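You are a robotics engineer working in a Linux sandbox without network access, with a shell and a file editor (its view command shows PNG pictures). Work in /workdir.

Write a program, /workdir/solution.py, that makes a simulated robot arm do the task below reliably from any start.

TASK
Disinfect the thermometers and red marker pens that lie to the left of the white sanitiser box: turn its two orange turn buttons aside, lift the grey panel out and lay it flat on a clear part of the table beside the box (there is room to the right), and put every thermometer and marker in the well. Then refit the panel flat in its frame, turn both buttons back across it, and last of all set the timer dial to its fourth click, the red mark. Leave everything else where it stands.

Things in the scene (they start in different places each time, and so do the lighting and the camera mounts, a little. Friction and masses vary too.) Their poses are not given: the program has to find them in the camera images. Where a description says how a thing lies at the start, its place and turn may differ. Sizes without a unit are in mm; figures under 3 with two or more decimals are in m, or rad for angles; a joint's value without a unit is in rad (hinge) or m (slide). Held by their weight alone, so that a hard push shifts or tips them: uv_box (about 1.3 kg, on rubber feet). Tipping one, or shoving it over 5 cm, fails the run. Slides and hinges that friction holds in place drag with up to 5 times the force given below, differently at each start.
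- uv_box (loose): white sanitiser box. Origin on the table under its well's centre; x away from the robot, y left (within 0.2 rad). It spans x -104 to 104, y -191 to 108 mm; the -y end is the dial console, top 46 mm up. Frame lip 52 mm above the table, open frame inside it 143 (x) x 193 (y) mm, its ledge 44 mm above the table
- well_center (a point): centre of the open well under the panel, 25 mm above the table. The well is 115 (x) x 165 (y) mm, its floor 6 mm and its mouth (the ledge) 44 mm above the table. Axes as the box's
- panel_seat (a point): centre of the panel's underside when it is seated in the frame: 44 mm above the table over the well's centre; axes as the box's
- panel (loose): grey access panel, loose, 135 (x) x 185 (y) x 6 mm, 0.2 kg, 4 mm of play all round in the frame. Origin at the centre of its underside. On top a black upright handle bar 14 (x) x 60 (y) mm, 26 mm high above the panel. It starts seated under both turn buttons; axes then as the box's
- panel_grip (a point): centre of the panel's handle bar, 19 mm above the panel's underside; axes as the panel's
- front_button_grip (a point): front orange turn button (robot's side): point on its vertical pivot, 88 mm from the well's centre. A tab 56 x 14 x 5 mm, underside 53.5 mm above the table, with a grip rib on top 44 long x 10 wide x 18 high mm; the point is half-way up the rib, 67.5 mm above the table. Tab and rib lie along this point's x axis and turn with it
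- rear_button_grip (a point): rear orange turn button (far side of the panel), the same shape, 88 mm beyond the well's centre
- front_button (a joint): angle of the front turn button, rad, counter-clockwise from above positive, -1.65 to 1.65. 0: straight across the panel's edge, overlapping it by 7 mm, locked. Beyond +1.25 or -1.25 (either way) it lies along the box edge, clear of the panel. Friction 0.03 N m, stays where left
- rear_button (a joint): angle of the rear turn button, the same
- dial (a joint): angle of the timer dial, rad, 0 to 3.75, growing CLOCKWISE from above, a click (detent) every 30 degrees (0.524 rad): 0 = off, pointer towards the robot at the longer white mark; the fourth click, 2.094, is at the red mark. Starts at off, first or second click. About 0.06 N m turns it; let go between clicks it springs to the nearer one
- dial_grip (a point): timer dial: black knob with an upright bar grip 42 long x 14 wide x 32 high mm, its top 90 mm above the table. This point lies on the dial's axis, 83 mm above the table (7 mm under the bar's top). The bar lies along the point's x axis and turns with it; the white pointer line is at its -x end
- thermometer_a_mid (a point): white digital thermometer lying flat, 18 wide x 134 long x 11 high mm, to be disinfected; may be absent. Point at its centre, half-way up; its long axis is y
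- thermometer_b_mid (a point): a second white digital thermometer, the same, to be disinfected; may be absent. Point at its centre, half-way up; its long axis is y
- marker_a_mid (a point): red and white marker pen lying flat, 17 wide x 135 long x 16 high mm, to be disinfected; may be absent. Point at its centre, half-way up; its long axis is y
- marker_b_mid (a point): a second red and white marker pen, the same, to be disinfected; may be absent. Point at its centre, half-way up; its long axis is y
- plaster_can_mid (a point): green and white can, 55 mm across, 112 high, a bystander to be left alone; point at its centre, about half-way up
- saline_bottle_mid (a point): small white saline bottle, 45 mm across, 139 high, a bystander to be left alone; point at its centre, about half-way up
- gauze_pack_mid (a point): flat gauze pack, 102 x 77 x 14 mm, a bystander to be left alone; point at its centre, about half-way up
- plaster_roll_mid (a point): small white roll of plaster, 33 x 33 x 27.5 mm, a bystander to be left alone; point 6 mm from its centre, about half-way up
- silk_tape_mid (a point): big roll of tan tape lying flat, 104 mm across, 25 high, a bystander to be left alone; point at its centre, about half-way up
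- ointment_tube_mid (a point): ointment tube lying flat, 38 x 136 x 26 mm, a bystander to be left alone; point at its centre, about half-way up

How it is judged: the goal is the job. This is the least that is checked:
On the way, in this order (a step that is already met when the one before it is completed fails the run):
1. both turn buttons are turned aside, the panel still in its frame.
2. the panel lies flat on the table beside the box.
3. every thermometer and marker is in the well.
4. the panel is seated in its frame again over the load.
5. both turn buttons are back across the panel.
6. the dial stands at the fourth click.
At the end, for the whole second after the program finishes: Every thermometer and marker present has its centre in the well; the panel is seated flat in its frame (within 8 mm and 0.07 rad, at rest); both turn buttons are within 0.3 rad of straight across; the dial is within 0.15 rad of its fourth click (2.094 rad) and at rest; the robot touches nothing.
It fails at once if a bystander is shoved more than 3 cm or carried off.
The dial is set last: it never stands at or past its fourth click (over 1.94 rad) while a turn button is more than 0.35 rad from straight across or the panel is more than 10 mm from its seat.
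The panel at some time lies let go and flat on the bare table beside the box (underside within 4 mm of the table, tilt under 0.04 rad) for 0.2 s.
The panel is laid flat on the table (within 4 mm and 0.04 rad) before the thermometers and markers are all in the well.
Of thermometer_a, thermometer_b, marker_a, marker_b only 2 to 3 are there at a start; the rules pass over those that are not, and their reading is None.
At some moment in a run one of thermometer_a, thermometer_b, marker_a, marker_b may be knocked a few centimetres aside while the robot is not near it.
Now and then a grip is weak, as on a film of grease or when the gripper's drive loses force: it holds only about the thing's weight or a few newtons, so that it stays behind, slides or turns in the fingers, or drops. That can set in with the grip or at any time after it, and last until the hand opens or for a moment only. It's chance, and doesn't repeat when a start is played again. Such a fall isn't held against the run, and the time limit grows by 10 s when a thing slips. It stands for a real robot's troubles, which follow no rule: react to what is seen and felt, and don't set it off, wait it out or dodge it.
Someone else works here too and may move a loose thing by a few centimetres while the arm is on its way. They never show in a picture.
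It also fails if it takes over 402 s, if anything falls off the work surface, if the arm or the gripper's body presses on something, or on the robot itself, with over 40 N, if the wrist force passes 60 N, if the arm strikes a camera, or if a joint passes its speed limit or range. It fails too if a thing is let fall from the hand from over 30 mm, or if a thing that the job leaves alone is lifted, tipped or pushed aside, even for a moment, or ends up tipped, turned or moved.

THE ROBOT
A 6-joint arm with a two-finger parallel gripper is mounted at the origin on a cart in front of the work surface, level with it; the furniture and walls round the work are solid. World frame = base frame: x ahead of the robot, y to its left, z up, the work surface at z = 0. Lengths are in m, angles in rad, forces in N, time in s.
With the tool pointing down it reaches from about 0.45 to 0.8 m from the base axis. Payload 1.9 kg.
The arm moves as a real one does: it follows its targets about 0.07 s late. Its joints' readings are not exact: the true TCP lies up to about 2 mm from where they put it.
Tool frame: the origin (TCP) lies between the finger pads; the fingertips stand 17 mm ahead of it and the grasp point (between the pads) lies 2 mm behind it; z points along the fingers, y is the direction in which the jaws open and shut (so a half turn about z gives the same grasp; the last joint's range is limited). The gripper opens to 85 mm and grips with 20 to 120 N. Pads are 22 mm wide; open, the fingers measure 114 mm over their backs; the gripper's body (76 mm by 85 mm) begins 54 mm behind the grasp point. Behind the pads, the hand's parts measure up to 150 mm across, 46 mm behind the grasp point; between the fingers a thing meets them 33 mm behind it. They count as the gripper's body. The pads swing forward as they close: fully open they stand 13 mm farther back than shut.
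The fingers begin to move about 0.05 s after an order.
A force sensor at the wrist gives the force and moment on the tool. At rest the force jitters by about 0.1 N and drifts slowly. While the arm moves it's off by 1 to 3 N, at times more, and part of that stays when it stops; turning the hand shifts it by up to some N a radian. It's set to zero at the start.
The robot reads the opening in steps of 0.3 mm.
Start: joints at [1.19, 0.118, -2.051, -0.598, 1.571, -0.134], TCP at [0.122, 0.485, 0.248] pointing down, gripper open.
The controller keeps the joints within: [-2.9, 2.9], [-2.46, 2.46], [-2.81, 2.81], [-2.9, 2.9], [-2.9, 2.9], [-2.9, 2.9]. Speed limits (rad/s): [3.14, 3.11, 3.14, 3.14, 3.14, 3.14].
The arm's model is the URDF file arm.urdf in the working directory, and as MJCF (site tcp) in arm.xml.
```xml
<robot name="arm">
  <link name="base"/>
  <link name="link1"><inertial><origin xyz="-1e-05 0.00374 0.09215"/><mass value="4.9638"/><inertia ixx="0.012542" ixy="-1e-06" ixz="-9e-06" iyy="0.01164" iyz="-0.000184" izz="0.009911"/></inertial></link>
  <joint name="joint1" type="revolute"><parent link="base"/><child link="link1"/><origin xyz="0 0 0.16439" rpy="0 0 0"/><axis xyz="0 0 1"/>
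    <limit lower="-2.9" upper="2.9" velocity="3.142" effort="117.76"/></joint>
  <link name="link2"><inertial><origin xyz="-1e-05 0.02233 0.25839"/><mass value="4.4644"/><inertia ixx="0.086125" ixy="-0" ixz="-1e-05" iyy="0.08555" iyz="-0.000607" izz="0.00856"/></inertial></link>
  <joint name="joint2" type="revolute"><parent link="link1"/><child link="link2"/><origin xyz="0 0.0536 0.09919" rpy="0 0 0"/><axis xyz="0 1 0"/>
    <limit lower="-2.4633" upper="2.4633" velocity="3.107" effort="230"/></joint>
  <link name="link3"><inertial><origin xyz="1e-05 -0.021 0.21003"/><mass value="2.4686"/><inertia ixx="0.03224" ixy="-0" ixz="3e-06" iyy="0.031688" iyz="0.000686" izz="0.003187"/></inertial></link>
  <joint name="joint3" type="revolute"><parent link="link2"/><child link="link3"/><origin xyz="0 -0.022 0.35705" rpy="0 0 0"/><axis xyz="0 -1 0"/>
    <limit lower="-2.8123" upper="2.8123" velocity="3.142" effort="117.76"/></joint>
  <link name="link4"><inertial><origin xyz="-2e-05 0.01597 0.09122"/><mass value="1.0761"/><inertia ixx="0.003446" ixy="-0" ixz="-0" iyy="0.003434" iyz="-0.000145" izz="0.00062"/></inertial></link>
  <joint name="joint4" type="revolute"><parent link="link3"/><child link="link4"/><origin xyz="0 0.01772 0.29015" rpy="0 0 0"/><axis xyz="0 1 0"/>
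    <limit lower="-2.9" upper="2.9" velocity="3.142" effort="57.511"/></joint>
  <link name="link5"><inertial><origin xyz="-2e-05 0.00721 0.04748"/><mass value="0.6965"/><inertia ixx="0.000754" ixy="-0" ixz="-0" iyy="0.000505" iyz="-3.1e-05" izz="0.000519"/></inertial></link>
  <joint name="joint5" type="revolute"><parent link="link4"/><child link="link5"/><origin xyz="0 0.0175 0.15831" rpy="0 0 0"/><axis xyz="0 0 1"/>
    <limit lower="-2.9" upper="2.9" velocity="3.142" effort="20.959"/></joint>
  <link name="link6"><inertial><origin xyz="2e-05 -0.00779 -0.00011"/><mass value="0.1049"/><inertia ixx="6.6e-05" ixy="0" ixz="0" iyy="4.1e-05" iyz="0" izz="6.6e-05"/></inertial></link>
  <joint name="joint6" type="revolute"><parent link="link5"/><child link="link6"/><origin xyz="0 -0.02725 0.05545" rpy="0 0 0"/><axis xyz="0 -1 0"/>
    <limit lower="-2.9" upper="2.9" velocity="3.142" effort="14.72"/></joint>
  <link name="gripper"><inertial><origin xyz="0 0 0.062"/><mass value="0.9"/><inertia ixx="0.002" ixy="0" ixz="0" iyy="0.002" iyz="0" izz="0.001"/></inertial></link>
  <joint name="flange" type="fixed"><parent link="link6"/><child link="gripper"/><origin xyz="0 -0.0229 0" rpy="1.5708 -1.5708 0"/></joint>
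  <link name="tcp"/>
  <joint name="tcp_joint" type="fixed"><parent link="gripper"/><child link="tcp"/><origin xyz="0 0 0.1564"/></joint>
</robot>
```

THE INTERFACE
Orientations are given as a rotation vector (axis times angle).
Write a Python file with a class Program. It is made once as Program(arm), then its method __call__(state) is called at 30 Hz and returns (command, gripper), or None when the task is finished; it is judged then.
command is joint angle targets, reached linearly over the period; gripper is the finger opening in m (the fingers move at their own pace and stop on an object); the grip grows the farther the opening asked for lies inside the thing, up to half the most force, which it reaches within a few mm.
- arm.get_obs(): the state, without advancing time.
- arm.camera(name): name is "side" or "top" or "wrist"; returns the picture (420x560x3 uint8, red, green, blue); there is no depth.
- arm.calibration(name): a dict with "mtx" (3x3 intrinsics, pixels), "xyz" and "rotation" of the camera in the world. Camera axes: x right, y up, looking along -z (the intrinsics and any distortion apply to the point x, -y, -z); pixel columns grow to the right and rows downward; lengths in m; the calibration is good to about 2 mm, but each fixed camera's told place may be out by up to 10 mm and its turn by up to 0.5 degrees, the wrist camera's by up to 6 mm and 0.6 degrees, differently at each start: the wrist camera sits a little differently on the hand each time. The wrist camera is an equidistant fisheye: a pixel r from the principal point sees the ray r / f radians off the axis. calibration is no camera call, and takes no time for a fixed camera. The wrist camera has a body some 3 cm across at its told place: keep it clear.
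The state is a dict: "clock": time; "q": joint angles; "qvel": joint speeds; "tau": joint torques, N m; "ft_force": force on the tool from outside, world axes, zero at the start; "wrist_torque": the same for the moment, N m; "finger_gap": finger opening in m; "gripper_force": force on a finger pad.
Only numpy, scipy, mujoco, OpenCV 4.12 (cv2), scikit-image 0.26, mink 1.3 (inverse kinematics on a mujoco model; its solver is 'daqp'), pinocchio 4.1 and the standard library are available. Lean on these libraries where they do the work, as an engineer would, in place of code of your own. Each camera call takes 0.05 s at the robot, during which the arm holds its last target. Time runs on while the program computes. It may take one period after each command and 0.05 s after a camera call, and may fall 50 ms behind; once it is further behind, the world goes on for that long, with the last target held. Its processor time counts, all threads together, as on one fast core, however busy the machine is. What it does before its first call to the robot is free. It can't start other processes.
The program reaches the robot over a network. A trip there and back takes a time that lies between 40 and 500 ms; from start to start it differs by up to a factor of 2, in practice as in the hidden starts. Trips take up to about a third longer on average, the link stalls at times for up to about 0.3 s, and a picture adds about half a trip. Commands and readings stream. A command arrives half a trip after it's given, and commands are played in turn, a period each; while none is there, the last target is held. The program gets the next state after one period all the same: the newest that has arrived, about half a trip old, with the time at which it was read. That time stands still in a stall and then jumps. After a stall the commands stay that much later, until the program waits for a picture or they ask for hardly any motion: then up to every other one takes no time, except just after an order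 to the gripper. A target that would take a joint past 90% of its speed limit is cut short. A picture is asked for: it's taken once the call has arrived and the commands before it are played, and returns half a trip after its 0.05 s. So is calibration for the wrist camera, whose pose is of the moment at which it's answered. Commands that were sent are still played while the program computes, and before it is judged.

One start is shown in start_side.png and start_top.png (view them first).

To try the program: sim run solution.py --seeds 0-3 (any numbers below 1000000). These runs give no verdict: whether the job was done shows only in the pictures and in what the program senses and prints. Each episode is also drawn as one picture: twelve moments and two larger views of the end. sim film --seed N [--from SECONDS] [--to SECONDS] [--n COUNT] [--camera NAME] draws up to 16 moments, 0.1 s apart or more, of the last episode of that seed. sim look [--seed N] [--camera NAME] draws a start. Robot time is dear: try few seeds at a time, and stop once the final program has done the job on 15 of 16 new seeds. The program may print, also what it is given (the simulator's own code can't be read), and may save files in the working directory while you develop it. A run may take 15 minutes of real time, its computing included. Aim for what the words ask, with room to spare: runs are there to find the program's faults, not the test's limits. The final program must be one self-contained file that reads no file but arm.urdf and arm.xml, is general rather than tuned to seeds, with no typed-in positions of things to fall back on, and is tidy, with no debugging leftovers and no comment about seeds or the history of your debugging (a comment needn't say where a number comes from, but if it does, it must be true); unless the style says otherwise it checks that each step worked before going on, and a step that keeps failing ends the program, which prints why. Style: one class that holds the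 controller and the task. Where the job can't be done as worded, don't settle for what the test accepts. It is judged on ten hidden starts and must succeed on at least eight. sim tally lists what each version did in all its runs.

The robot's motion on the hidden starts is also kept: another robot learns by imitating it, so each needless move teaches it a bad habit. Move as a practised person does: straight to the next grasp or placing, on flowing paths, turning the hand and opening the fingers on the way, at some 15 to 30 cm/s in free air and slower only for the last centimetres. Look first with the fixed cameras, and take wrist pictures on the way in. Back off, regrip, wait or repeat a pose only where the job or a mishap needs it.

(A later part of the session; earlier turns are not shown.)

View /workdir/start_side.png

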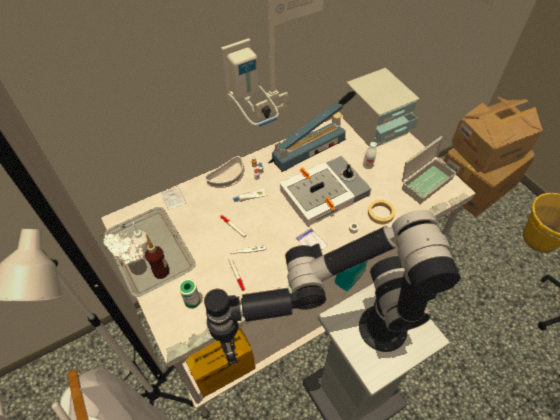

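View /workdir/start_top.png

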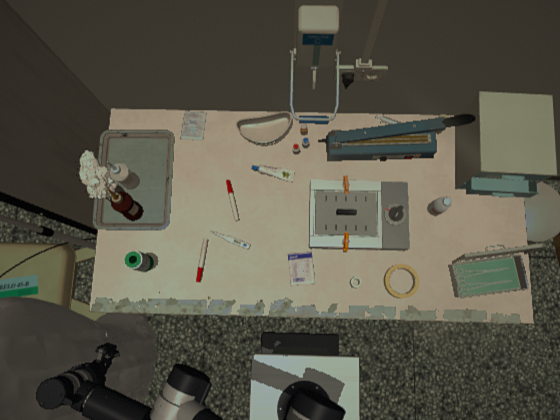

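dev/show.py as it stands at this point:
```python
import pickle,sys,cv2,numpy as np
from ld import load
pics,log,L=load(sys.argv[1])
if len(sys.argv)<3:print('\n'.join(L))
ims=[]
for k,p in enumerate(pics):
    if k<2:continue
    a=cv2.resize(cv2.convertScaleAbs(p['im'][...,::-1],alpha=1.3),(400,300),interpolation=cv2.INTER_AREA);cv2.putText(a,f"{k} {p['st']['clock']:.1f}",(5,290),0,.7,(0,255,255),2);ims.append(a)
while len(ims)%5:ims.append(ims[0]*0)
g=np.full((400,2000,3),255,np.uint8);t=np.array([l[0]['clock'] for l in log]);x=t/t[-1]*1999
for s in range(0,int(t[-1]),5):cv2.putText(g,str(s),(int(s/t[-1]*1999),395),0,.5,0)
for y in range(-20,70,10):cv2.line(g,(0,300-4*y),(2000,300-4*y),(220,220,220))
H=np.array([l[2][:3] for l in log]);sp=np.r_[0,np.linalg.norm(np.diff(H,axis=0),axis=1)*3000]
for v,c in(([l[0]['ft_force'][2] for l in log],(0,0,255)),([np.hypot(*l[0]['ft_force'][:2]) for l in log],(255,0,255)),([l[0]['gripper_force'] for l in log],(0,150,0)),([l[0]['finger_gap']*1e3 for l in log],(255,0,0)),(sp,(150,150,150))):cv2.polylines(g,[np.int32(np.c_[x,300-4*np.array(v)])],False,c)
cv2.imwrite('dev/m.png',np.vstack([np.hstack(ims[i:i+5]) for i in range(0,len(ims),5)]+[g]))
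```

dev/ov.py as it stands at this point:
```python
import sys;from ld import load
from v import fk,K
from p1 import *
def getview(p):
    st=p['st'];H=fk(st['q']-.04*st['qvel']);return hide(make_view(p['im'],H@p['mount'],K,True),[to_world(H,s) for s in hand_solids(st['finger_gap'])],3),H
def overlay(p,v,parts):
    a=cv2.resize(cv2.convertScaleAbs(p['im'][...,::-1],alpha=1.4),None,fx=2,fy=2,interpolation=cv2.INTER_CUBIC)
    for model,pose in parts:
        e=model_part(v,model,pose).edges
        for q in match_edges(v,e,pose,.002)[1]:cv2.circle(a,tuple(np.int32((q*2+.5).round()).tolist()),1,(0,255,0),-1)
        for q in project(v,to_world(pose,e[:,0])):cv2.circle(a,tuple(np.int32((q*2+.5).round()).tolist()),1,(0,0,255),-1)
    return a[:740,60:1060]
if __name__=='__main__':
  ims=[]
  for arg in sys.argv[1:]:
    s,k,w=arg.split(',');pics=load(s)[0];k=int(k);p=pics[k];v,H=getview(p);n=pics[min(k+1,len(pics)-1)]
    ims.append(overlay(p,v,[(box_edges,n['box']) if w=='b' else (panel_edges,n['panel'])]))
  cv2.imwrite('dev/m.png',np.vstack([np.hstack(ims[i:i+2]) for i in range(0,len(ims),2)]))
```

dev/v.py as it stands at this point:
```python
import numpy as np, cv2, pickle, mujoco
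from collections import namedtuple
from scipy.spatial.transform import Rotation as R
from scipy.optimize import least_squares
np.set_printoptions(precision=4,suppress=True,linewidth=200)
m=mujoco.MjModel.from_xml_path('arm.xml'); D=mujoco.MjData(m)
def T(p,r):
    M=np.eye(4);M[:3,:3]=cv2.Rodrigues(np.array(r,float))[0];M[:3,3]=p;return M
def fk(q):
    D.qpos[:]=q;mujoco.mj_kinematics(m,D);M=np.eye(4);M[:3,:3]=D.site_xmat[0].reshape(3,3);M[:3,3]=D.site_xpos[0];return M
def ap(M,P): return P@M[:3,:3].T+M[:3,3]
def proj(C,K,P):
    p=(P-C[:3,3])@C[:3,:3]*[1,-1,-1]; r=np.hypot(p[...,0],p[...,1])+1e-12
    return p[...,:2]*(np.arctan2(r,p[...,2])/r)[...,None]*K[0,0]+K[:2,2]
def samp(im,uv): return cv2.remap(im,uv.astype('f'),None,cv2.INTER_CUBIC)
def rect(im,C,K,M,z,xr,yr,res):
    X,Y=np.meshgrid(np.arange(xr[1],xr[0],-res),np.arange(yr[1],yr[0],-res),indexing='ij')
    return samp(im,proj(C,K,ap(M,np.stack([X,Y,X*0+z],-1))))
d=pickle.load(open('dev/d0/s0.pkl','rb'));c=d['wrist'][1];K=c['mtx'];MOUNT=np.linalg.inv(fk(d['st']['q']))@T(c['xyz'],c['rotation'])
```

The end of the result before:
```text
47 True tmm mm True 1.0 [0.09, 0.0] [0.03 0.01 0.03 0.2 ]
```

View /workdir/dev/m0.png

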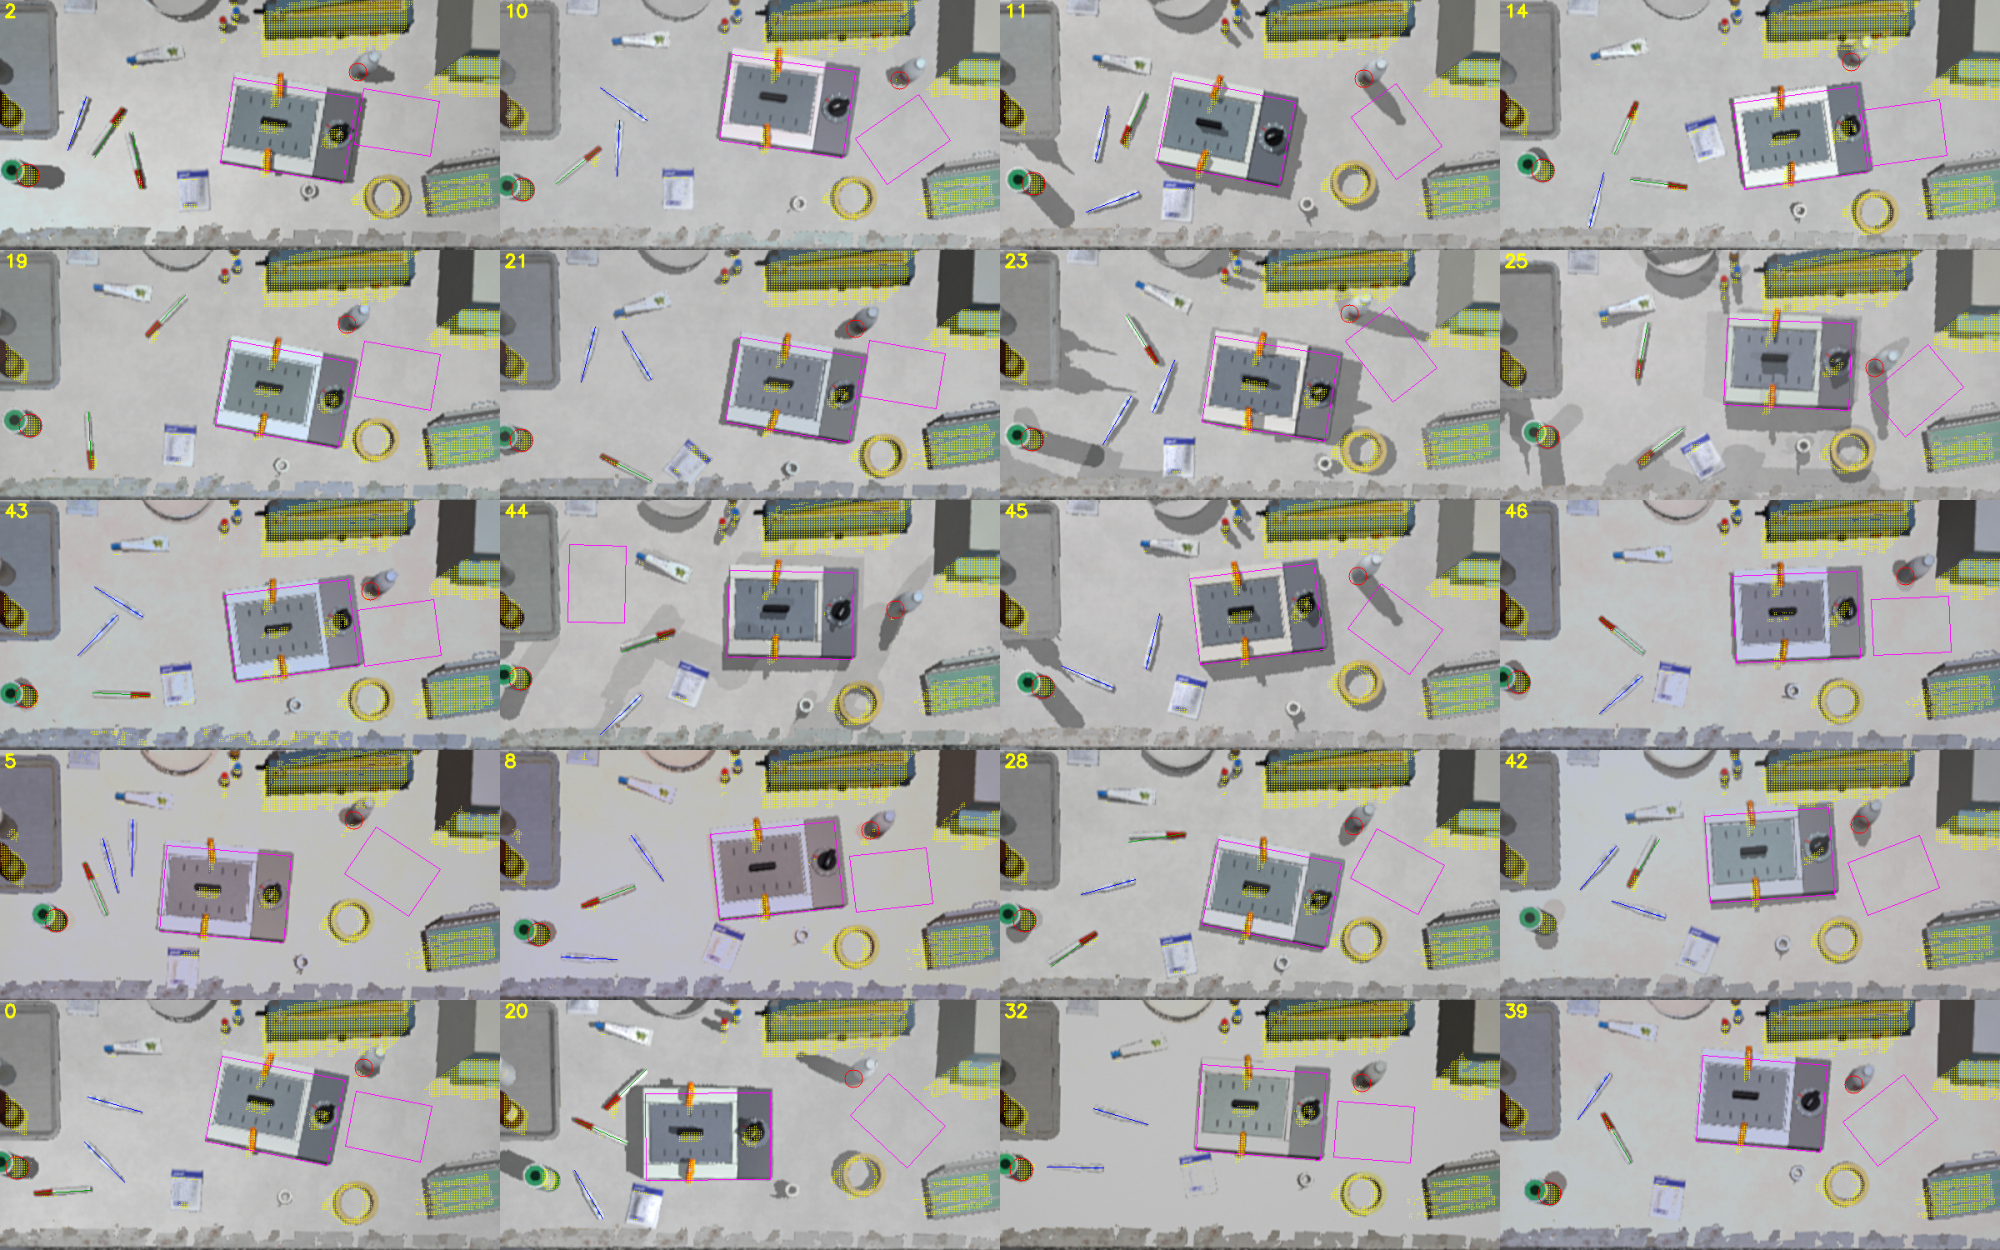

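```bash
cd /workdir; python3 dev/show.py 25 | sed -n 8,14p; python3 dev/show.py 5 | sed -n '/pic4 /,/pic8 /p;/pic18 /,/pic20 /p'; python3 dev/ov.py 25,4,p 44,4,p
```

View /workdir/dev/m.png

```text
4.9 pic2 wrist hand [ 0.5101 -0.0688  0.16   -0.0363] qerr 0.0017
      fit ['n32 [ 0.5099 -0.0687  0.1606 -0.0361  0.0013] 0.62', 'n208 [ 0.5845 -0.0714  0.044  -0.0516  0.    ] 0.76', 'n264 [ 0.5859 -0.0709  0.     -0.0551  0.    ] 0.97']
      fit ['n264 [ 0.586  -0.0709 -0.     -0.0554  0.0001] 0.92']
      button_angle ('front', 0.002)
      button_angle ('rear', None)
10.2 pic3 wrist hand [ 0.6738 -0.0757  0.125  -0.1675] qerr 0.0016
      fit ['n241 [ 0.5805 -0.0736  0.0004 -0.0324  0.0001] 0.76']
14.2 pic4 wrist hand [ 0.5196  0.08    0.139  -1.6646] qerr 0.0015
      fit ['n209 [ 0.519   0.0814  0.0439 -0.0899  0.0002] 0.92']
      fit ['n209 [ 0.519   0.0814  0.0438 -0.0899  0.    ] 0.93']
      fit ['n209 [ 0.519   0.0814  0.0438 -0.091   0.0088] 0.94']
      fit ['n263 [ 0.52    0.0811 -0.0004 -0.0915  0.0001] 0.90']
      button_angle ('front', -1.483)
      button_angle ('rear', -1.49)
18.3 pic5 wrist hand [ 0.5185  0.1112  0.24   -1.6605] qerr 0.0014
      fit ['n209 [ 0.5156  0.0808  0.045  -0.0944  0.0158] 0.99']
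      fit ['n209 [ 0.5156  0.0808  0.045  -0.0944  0.016 ] 0.99']
      fit ['n208 [ 0.5156  0.0808  0.0449 -0.0942  0.0107] 0.99']
      fit ['n209 [ 0.5154  0.0808  0.0453 -0.093   0.0283] 0.99']
      fit ['n209 [ 0.5156  0.0808  0.0451 -0.0942  0.0137] 0.98']
      fit ['n209 [ 0.5156  0.0808  0.045  -0.0943  0.0161] 0.99']
20.2 pic6 wrist hand [ 0.5167  0.0819  0.14   -1.6652] qerr 0.0025
      fit ['n209 [ 0.5159  0.0798  0.0444 -0.0936  0.0003] 0.85']
      fit ['n209 [ 0.5159  0.0797  0.0448 -0.0943  0.    ] 0.91']
      fit ['n209 [ 0.5158  0.0797  0.0449 -0.0933  0.0214] 0.94']
25.3 pic7 wrist hand [ 0.5806 -0.3888  0.051  -1.8612] qerr 0.0013
      fit ['n209 [ 0.5799 -0.3887  0.0233 -0.2924  0.0007] 0.92']
      fit ['n209 [ 0.5799 -0.3887  0.0234 -0.2927  0.0034] 0.91']
26.7 pic8 wrist hand [ 0.5806 -0.3893  0.028  -1.8605] qerr 0.0007
62.8 pic18 wrist hand [ 0.518   0.0806  0.095  -1.6631] qerr 0.0020
      fit ['n209 [ 0.5189  0.0808  0.0618 -0.0923  0.0021] 0.86']
      fit ['n209 [ 0.5189  0.0808  0.0619 -0.0921  0.0061] 0.84']
      fit ['n263 [ 0.5177  0.0797 -0.0003 -0.0929  0.0002] 0.72']
65.4 pic19 wrist hand [ 0.4302  0.0883  0.125  -1.5753] qerr 0.0014
      fit ['n240 [ 0.5181  0.0804 -0.0002 -0.0927  0.0002] 0.93']
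      fit ['n209 [ 0.5171  0.0809  0.0445 -0.0906  0.0002] 0.82']
      fit ['n209 [ 0.517   0.0809  0.0448 -0.0903  0.    ] 0.81']
      fit ['n209 [ 0.5171  0.0809  0.0445 -0.0907  0.0057] 0.82']
      fit ['n240 [ 0.5181  0.0803 -0.0002 -0.0929  0.0002] 0.93']
      button_angle ('front', -1.476)
      button_angle ('rear', -1.451)
70.5 pic20 wrist hand [ 0.6057  0.0721  0.125  -1.5439] qerr 0.0015
```

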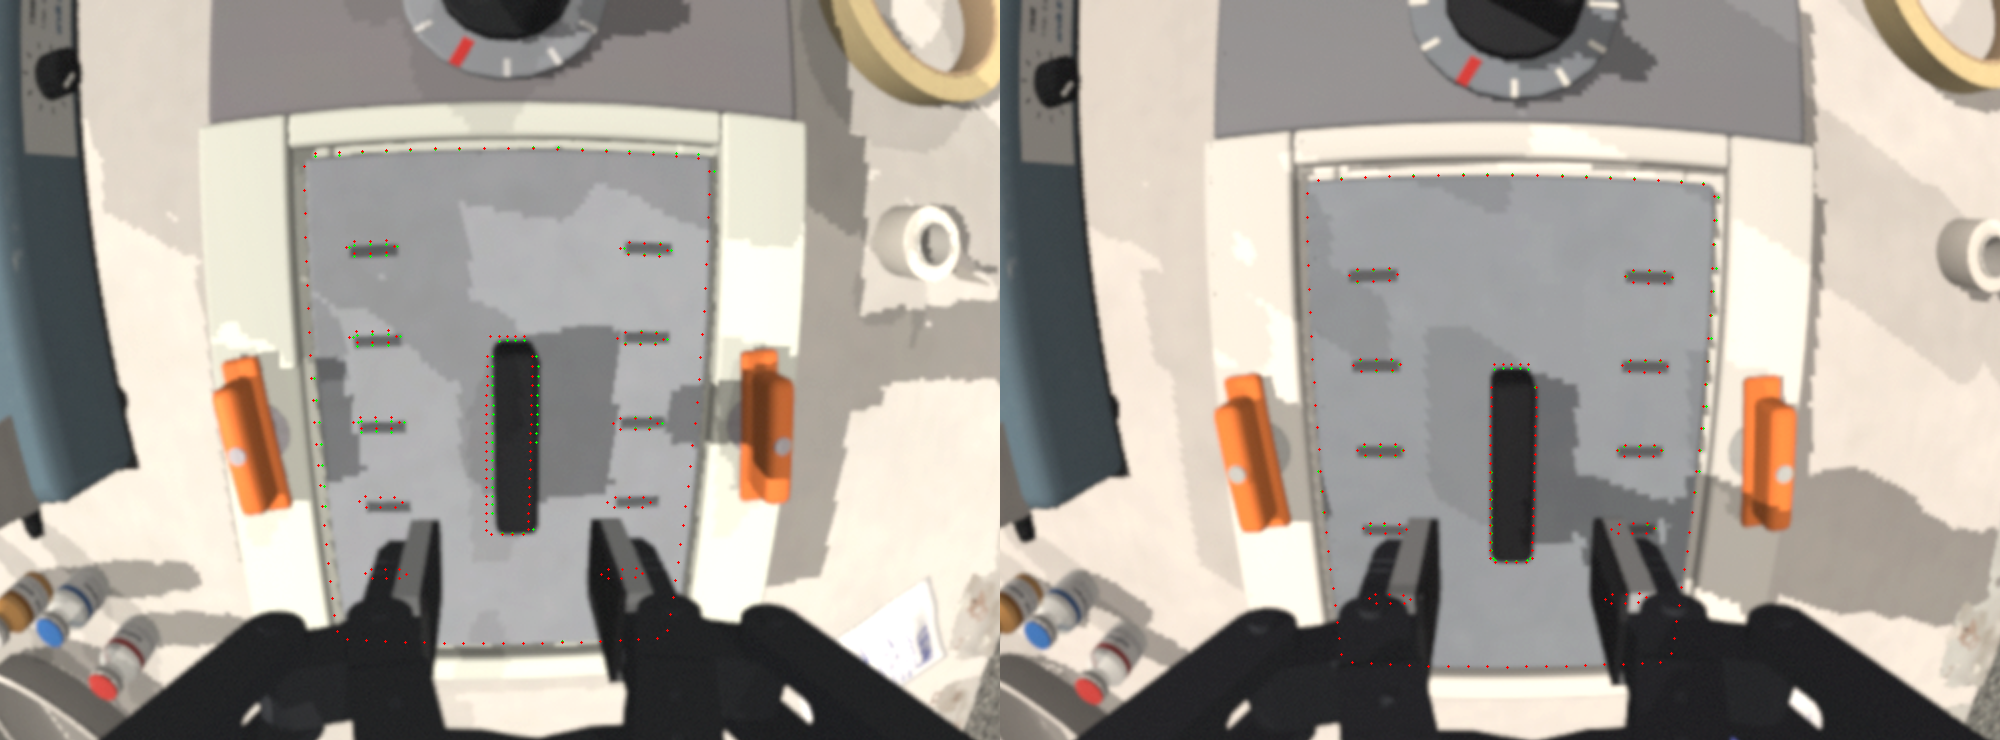

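```bash
cd /workdir; cat > dev/fi.py <<'E'
import sys
from ov import *
from v import MOUNT
np.set_printoptions(precision=1);ims=[]
for s in sys.argv[1:]:
    p=load(s)[0][2];tool=fk(p['st']['q']-.04*p['st']['qvel'])
    view=make_view(p['im'],tool@MOUNT,K,True);e=fingertip_edges(p['st']['finger_gap']);tips=Part(e,tool,FIXED)
    view=aligned(view,search(view,e,tool,.011,np.zeros(1),.0005)[0],tool);seat=p['box']@transform((0,0,LEDGE_Z))
    pan=search(view,model_part(view,panel_edges,seat).edges,seat,.06,np.linspace(-.3,.3,25))[0]
    (_,pan,box),cam,sh=fit(view,[tips,model_part(view,panel_edges,pan,LEVEL),model_part(view,box_edges,pan@transform((0,0,-LEDGE_Z)),LEVEL)],MOUNT_PLAY,(.004,.003,.002,.0015))
    mount=np.linalg.inv(tool)@cam;print(s,(mount-MOUNT)[:3,3]*1e3,cv2.Rodrigues(mount[:3,:3]@MOUNT[:3,:3].T)[0].ravel()*1e3,np.round(sh,2).tolist())
    v=view._replace(pose=cam);a=cv2.resize(cv2.convertScaleAbs(p['im'][235:345,215:381,::-1],alpha=1.5),None,fx=4,fy=4,interpolation=cv2.INTER_CUBIC)
    for q in project(v,to_world(tool,e[:,0])):cv2.circle(a,tuple(np.int32(((q-(215,235))*4+1.5).round()).tolist()),1,(0,0,255),-1)
    ims.append(a)
cv2.imwrite('dev/m.png',np.vstack([np.hstack(ims[i:i+3]) for i in range(0,len(ims)-2,3)]))
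E
python3 dev/fi.py 25 44 20 7 5 2 4 6 0
```

View /workdir/dev/m.png

```text
25 [-7.4  3.1  2.2] [-3.3 -5.3 -5.3] [0.62, 0.76, 0.97]
44 [-0.2  4.   4.8] [ 1.6  6.6 -0.9] [1.0, 0.82, 0.98]
20 [-0.3 -1.2  3.9] [-6.8  0.5 -0.4] [0.97, 0.82, 0.93]
7 [0.4 2.1 2.6] [ 1.9 -0.1  2.3] [1.0, 0.99, 0.97]
5 [-3.4 -1.6 -1.1] [ 1.3 -3.6 -4.2] [1.0, 0.99, 0.97]
2 [ 4.7 -0.4  0.7] [ 4.6 -0.8 -3. ] [1.0, 0.88, 0.96]
4 [-0.5 -0.4 -3.4] [-4.  -1.5  2.6] [1.0, 0.98, 0.92]
6 [ 0.4 -2.1  5.5] [-2.3 -1.  -1. ] [1.0, 0.95, 0.93]
0 [ 3.3 -2.6  3. ] [-6.3  0.3  0.6] [1.0, 0.96, 0.94]
```

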